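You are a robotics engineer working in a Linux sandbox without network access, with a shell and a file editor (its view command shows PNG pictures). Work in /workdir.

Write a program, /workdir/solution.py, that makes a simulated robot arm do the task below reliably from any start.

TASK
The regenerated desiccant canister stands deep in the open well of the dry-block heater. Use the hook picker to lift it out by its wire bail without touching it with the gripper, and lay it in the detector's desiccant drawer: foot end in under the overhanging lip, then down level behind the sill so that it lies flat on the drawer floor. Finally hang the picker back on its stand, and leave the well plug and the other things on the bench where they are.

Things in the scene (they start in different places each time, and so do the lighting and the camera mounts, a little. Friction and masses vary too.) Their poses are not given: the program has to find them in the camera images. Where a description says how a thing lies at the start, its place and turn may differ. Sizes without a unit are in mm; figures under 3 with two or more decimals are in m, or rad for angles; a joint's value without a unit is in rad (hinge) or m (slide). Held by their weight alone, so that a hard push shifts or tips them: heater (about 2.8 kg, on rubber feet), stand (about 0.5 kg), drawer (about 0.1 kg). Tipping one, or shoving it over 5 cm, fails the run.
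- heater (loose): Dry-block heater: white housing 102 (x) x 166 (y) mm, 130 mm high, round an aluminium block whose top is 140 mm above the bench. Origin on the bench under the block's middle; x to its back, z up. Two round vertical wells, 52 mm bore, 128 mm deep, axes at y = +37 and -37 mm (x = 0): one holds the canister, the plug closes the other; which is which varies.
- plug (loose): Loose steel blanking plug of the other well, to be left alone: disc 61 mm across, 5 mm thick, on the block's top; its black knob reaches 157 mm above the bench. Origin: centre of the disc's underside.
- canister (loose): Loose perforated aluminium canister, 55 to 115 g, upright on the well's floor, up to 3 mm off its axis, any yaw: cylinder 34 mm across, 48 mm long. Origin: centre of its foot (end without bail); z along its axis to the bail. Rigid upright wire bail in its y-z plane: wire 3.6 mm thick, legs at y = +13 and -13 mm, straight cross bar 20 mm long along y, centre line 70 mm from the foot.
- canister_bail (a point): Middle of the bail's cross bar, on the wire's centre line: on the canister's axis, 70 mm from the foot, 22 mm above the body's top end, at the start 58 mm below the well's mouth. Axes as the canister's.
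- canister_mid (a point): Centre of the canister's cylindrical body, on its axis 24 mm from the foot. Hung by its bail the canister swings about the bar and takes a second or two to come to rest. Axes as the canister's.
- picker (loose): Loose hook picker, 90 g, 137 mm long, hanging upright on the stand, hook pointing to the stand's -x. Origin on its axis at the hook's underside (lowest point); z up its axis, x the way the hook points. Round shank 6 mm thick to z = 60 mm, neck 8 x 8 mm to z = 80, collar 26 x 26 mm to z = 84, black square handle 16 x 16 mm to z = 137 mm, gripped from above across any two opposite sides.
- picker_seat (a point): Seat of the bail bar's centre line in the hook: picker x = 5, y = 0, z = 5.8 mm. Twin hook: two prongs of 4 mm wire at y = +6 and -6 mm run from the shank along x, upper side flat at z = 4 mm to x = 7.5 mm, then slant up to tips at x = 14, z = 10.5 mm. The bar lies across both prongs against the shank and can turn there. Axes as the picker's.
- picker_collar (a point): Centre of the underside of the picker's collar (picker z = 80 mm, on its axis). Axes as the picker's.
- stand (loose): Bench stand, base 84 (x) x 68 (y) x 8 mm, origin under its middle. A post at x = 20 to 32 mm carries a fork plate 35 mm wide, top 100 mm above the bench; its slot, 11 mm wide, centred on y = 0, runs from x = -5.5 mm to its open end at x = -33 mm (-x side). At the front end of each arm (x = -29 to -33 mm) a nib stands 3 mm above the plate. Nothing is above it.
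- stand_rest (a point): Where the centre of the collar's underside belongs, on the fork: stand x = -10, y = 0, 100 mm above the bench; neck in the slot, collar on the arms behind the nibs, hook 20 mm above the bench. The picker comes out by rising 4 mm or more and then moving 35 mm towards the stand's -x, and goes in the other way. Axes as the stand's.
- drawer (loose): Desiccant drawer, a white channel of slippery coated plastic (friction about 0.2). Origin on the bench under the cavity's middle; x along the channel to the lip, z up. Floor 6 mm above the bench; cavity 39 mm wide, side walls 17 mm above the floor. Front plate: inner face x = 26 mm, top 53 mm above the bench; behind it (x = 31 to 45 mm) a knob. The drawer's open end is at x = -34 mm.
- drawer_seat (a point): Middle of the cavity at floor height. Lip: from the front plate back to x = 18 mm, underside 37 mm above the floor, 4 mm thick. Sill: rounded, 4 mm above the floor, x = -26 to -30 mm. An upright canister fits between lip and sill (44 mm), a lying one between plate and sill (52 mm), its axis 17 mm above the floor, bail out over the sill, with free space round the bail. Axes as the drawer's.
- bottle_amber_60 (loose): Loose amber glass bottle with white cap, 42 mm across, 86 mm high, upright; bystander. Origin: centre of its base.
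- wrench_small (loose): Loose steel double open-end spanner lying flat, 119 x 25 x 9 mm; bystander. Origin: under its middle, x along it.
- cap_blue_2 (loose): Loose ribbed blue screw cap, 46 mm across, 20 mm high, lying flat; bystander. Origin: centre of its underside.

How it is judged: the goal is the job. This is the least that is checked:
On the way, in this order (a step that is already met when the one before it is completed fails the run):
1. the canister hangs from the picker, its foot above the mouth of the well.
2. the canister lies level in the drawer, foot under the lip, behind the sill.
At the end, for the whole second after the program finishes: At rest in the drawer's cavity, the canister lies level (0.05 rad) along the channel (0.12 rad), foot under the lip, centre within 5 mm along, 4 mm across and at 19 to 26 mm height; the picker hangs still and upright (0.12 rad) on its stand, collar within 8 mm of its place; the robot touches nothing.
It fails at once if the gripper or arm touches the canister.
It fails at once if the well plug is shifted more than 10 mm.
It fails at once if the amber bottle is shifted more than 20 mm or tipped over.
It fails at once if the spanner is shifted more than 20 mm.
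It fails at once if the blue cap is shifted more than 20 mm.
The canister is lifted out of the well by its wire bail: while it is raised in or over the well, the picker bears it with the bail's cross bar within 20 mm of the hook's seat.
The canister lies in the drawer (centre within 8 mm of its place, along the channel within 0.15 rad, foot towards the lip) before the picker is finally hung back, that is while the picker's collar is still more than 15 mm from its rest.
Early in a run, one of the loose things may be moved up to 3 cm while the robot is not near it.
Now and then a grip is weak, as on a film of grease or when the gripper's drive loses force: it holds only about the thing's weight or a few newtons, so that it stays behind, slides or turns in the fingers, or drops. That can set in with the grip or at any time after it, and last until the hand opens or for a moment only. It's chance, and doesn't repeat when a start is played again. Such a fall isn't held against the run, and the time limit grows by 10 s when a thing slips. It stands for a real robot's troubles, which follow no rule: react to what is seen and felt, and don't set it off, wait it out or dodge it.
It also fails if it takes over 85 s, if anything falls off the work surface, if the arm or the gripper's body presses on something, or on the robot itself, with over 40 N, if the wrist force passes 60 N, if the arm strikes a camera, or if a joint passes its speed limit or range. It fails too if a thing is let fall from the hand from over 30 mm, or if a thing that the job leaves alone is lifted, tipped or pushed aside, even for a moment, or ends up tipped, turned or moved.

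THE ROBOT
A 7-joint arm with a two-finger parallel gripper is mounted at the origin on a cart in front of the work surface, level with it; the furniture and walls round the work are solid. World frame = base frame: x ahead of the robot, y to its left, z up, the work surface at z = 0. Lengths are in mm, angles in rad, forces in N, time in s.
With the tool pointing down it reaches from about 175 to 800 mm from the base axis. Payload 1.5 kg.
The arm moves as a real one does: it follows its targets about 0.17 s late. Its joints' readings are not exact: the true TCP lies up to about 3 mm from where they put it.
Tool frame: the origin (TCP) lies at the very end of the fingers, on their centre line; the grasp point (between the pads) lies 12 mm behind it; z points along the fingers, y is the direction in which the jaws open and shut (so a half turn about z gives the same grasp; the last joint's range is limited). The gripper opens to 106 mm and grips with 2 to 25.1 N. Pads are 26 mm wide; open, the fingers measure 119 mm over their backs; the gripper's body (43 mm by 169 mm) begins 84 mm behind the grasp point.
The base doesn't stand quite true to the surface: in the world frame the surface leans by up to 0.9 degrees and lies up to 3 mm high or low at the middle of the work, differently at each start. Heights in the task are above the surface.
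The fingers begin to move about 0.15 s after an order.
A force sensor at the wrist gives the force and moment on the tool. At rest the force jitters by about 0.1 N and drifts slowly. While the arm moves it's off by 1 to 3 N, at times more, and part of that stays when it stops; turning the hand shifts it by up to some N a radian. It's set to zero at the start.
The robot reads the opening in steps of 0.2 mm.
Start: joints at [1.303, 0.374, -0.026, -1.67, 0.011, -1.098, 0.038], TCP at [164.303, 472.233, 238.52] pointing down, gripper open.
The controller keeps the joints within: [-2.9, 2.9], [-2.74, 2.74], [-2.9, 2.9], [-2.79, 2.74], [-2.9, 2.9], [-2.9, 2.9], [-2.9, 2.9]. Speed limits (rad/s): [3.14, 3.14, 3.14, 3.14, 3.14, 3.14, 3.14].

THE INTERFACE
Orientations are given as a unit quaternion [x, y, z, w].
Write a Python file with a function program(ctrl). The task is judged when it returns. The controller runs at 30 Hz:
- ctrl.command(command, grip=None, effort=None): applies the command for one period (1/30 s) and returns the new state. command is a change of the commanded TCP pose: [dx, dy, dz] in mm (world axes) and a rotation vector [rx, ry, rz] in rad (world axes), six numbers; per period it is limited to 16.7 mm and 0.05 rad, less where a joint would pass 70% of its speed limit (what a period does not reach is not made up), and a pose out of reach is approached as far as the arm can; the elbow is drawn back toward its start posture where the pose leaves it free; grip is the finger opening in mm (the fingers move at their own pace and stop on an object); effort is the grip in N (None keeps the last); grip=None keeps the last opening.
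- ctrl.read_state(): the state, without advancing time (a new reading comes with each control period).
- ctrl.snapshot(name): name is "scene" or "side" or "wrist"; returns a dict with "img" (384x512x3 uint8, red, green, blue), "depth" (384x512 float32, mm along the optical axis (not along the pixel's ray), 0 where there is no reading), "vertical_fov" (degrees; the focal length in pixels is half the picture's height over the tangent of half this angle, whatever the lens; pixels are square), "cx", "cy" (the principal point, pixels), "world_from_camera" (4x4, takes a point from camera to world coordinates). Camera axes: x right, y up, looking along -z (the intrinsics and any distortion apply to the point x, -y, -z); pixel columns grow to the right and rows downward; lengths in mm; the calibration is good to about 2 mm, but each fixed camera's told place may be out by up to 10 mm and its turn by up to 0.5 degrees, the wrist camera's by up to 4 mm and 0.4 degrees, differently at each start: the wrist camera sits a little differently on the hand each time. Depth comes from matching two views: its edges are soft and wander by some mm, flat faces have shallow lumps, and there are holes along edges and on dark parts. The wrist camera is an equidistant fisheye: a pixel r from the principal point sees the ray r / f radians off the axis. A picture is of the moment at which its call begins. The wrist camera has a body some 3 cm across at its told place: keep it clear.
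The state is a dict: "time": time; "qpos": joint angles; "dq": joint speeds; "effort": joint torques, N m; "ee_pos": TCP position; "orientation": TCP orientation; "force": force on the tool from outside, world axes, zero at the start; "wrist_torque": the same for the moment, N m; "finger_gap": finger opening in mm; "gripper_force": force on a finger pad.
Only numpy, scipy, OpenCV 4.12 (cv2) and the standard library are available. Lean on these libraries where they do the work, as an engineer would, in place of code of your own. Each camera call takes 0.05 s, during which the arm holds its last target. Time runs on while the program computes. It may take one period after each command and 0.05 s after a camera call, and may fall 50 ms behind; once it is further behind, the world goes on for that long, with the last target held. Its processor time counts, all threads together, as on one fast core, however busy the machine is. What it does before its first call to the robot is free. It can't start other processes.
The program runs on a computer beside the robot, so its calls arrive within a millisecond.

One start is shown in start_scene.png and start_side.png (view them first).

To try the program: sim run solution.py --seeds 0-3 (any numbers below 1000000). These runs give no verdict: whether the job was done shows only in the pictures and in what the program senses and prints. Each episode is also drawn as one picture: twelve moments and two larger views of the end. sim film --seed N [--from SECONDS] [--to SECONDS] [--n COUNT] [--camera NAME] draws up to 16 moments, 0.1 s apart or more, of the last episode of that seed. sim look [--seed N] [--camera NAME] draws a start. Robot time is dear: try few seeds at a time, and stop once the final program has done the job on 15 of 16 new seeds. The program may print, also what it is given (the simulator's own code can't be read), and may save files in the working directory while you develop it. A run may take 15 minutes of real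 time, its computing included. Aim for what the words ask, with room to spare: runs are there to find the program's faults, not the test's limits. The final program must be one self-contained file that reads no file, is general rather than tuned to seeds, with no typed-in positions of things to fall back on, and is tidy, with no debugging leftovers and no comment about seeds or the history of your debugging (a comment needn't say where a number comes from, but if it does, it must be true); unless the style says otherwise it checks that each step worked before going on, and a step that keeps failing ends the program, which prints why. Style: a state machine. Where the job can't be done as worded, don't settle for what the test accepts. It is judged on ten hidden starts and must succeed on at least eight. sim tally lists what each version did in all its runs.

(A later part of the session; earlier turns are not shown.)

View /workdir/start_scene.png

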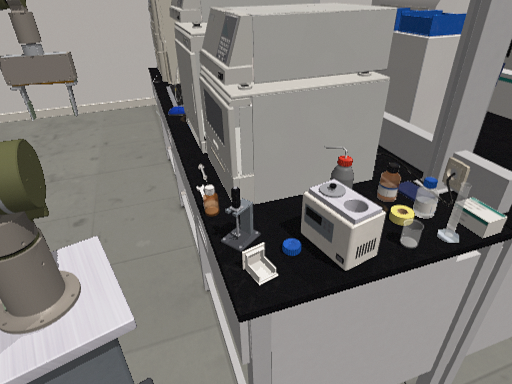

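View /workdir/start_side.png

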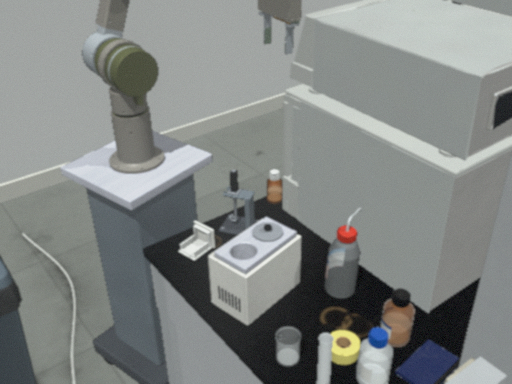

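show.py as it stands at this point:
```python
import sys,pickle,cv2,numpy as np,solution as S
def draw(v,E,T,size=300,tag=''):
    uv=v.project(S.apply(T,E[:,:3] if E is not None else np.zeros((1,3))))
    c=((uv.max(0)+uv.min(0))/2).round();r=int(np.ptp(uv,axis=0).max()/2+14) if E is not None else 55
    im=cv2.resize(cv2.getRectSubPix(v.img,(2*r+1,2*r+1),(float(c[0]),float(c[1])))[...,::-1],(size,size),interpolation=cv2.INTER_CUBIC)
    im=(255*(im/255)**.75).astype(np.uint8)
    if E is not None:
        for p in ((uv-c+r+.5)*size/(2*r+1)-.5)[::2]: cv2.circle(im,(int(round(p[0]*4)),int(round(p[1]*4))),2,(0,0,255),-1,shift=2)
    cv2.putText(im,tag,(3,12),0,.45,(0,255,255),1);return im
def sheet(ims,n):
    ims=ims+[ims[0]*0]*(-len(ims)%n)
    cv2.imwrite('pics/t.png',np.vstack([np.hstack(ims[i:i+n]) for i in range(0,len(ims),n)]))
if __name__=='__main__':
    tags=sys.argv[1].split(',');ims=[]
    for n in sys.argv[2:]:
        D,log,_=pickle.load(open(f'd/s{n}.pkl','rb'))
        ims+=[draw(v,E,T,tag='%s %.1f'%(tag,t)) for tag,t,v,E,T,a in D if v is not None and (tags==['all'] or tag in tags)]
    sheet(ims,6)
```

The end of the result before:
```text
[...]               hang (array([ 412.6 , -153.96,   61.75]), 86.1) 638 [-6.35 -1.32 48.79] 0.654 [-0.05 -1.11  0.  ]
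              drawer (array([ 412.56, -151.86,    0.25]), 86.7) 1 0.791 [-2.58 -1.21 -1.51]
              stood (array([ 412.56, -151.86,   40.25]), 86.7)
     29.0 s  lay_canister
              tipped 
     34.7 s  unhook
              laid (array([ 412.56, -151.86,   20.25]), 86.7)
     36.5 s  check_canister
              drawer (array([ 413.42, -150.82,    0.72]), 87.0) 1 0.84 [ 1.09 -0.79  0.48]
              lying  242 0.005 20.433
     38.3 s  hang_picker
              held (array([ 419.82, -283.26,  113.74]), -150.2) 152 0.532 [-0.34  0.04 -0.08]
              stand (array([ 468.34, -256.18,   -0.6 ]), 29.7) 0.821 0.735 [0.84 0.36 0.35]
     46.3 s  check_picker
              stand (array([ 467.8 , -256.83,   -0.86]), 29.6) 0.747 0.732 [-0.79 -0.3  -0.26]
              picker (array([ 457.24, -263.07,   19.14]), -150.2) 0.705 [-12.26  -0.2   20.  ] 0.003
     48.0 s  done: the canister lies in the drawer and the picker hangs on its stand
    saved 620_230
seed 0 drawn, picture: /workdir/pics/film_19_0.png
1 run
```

```bash
cd /workdir; python3 show.py all 620_230
```

View /workdir/pics/t.png

View /workdir/pics/film_19_0.png

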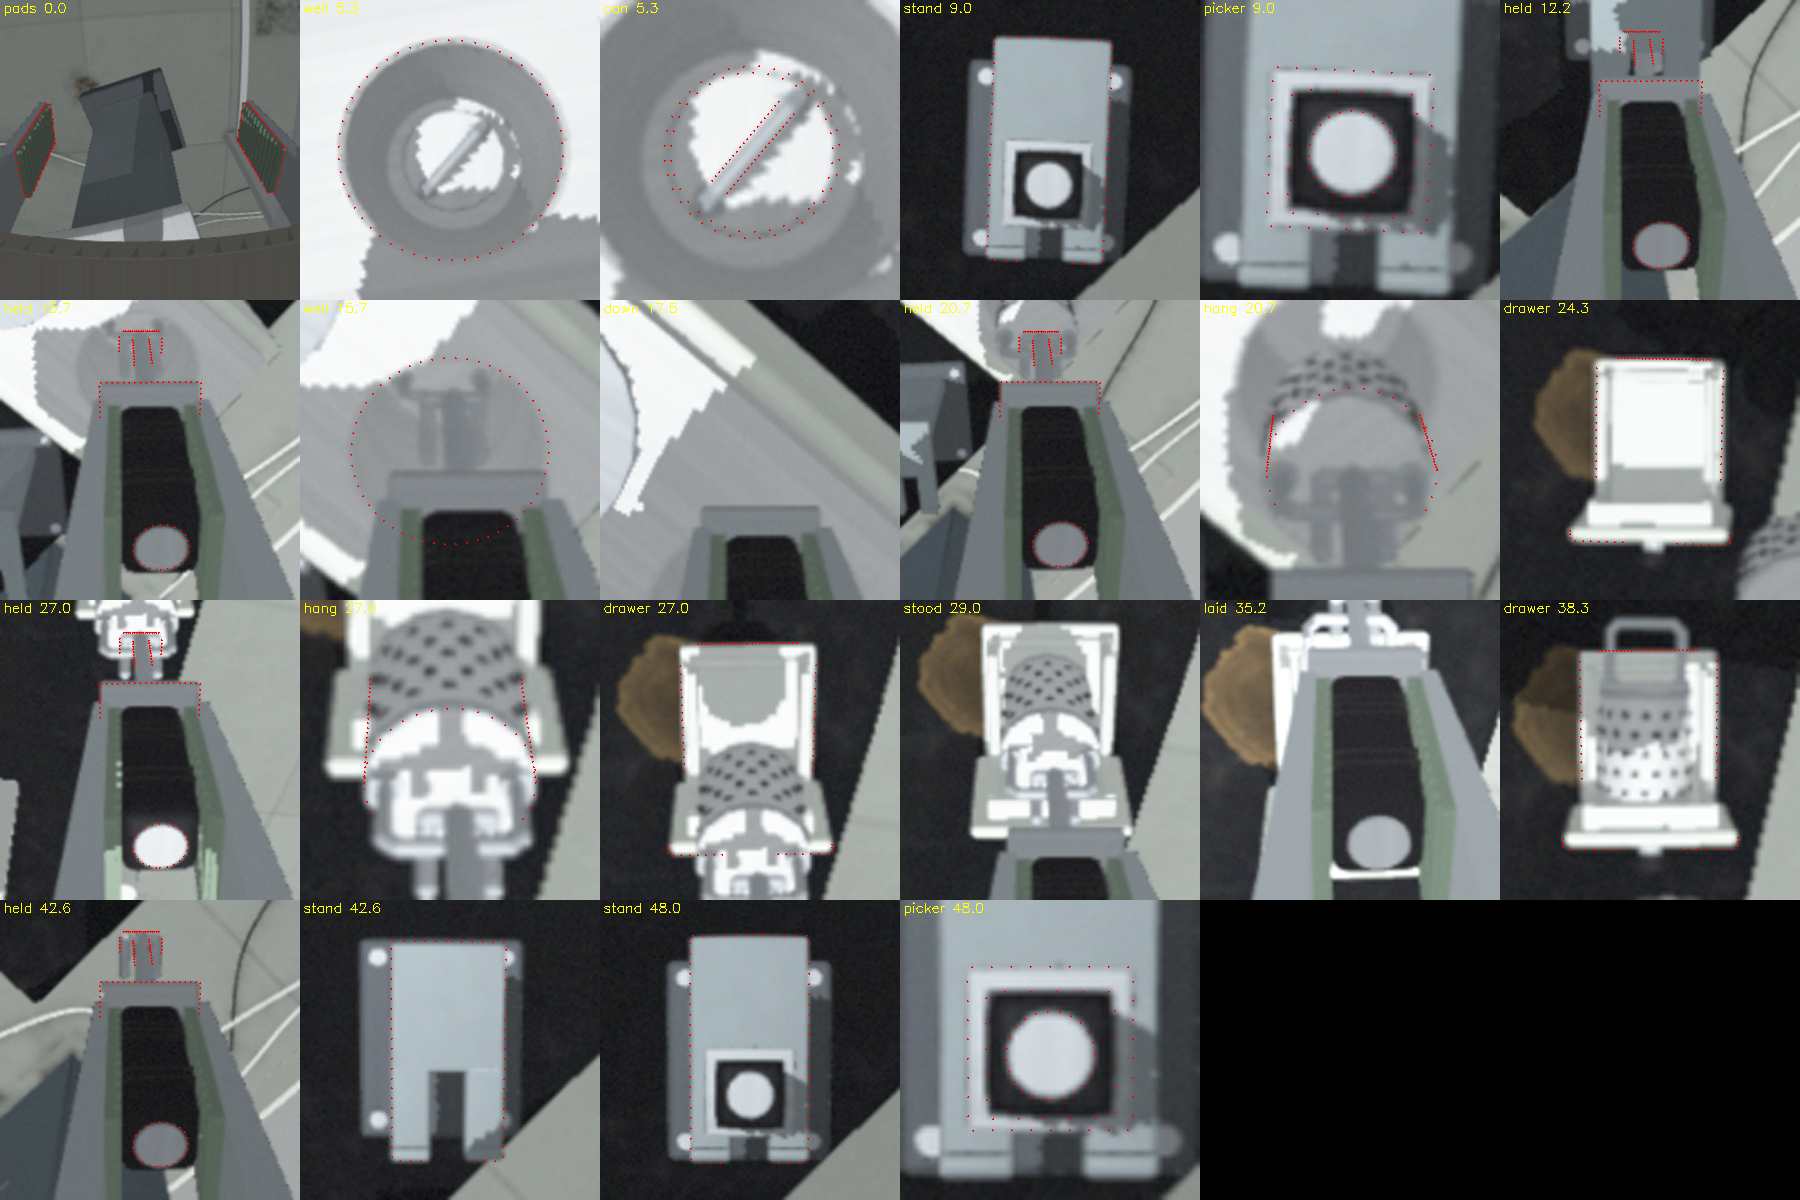

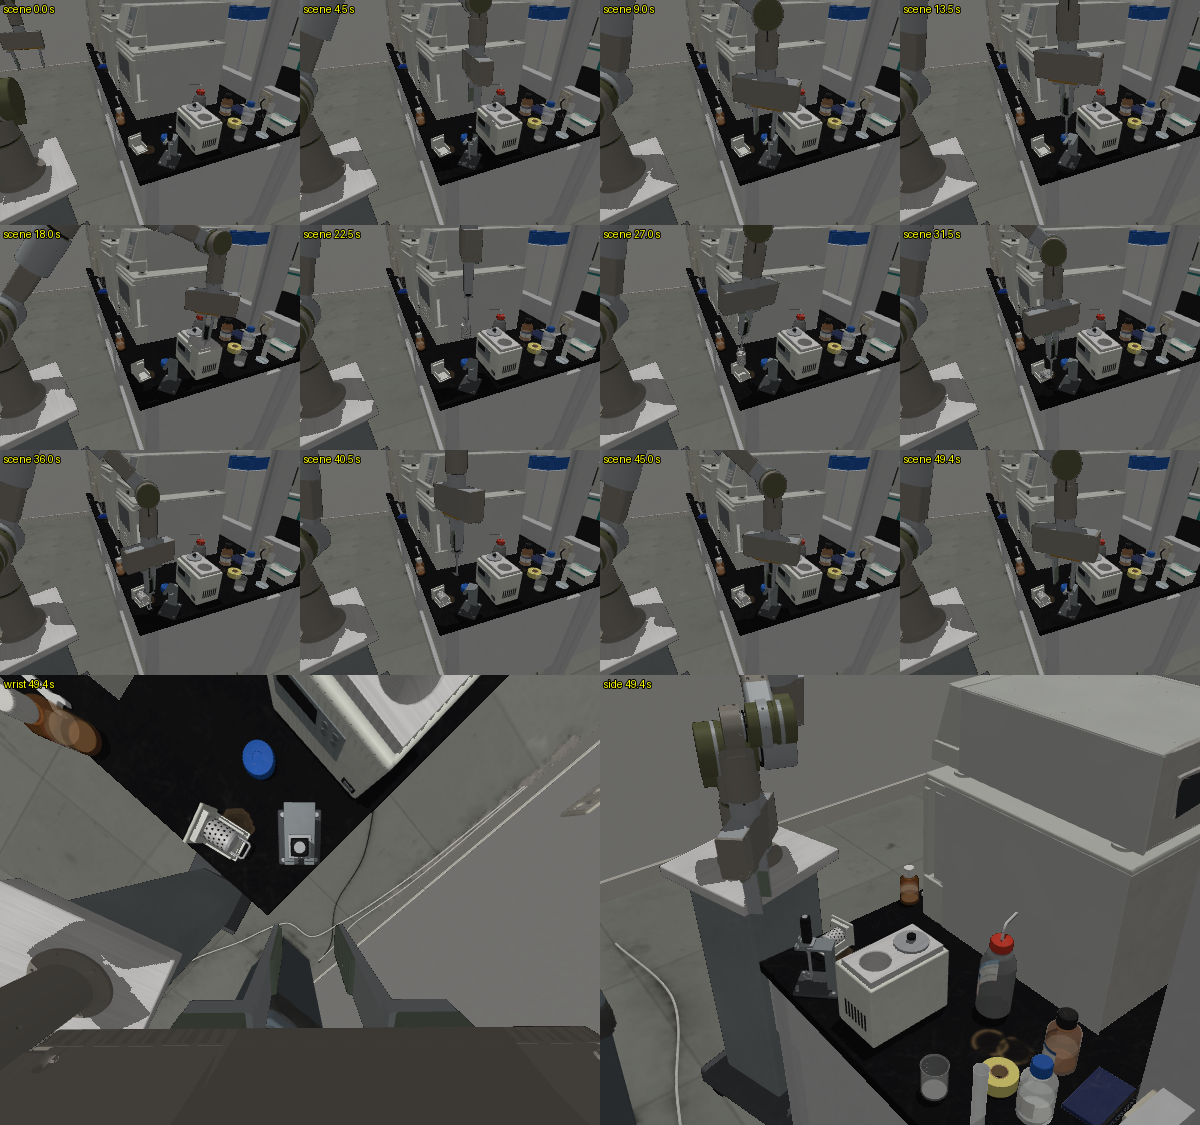

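```bash
cd /workdir; cat > plot.py <<'E'
import sys,pickle,cv2,numpy as np
rows=[]
for n in sys.argv[1:]:
    D,log,_=pickle.load(open(f'd/s{n}.pkl','rb'))
    t=np.array([s['time'] for s in log]);im=np.full((420,1700,3),255,np.uint8);k=1680/t[-1]
    def pl(y,y0,sc,c): cv2.polylines(im,[np.c_[t*k,y0-np.array(y)*sc].astype(np.int32)],False,c,1)
    for s in range(0,int(t[-1]),2): cv2.line(im,(int(s*k),0),(int(s*k),420),(225,225,225));cv2.putText(im,str(s),(int(s*k),415),0,.4,0)
    for f in range(-6,7): cv2.line(im,(0,260-f*20),(1700,260-f*20),(225,225,225) if f else (150,150,150))
    F=np.array([s['force'] for s in log])
    for i,c in enumerate(((0,0,255),(0,160,0),(255,0,0))): pl(F[:,i],260,20,c)
    pl([s['gripper_force'] for s in log],120,4,(0,0,0));pl([min(s['finger_gap'],25) for s in log],120,4,(200,0,200))
    pl([s['ee_pos'][2] for s in log],400,.3,(0,160,200))
    rows.append(im)
cv2.imwrite('pics/p.png',np.vstack(rows))
E
python3 plot.py 620_230; sim film --seed 0 --from 28.5 --to 36.5 --n 16 --camera side
```

View /workdir/pics/p.png

```text
picture: /workdir/pics/part_0_0.png
```

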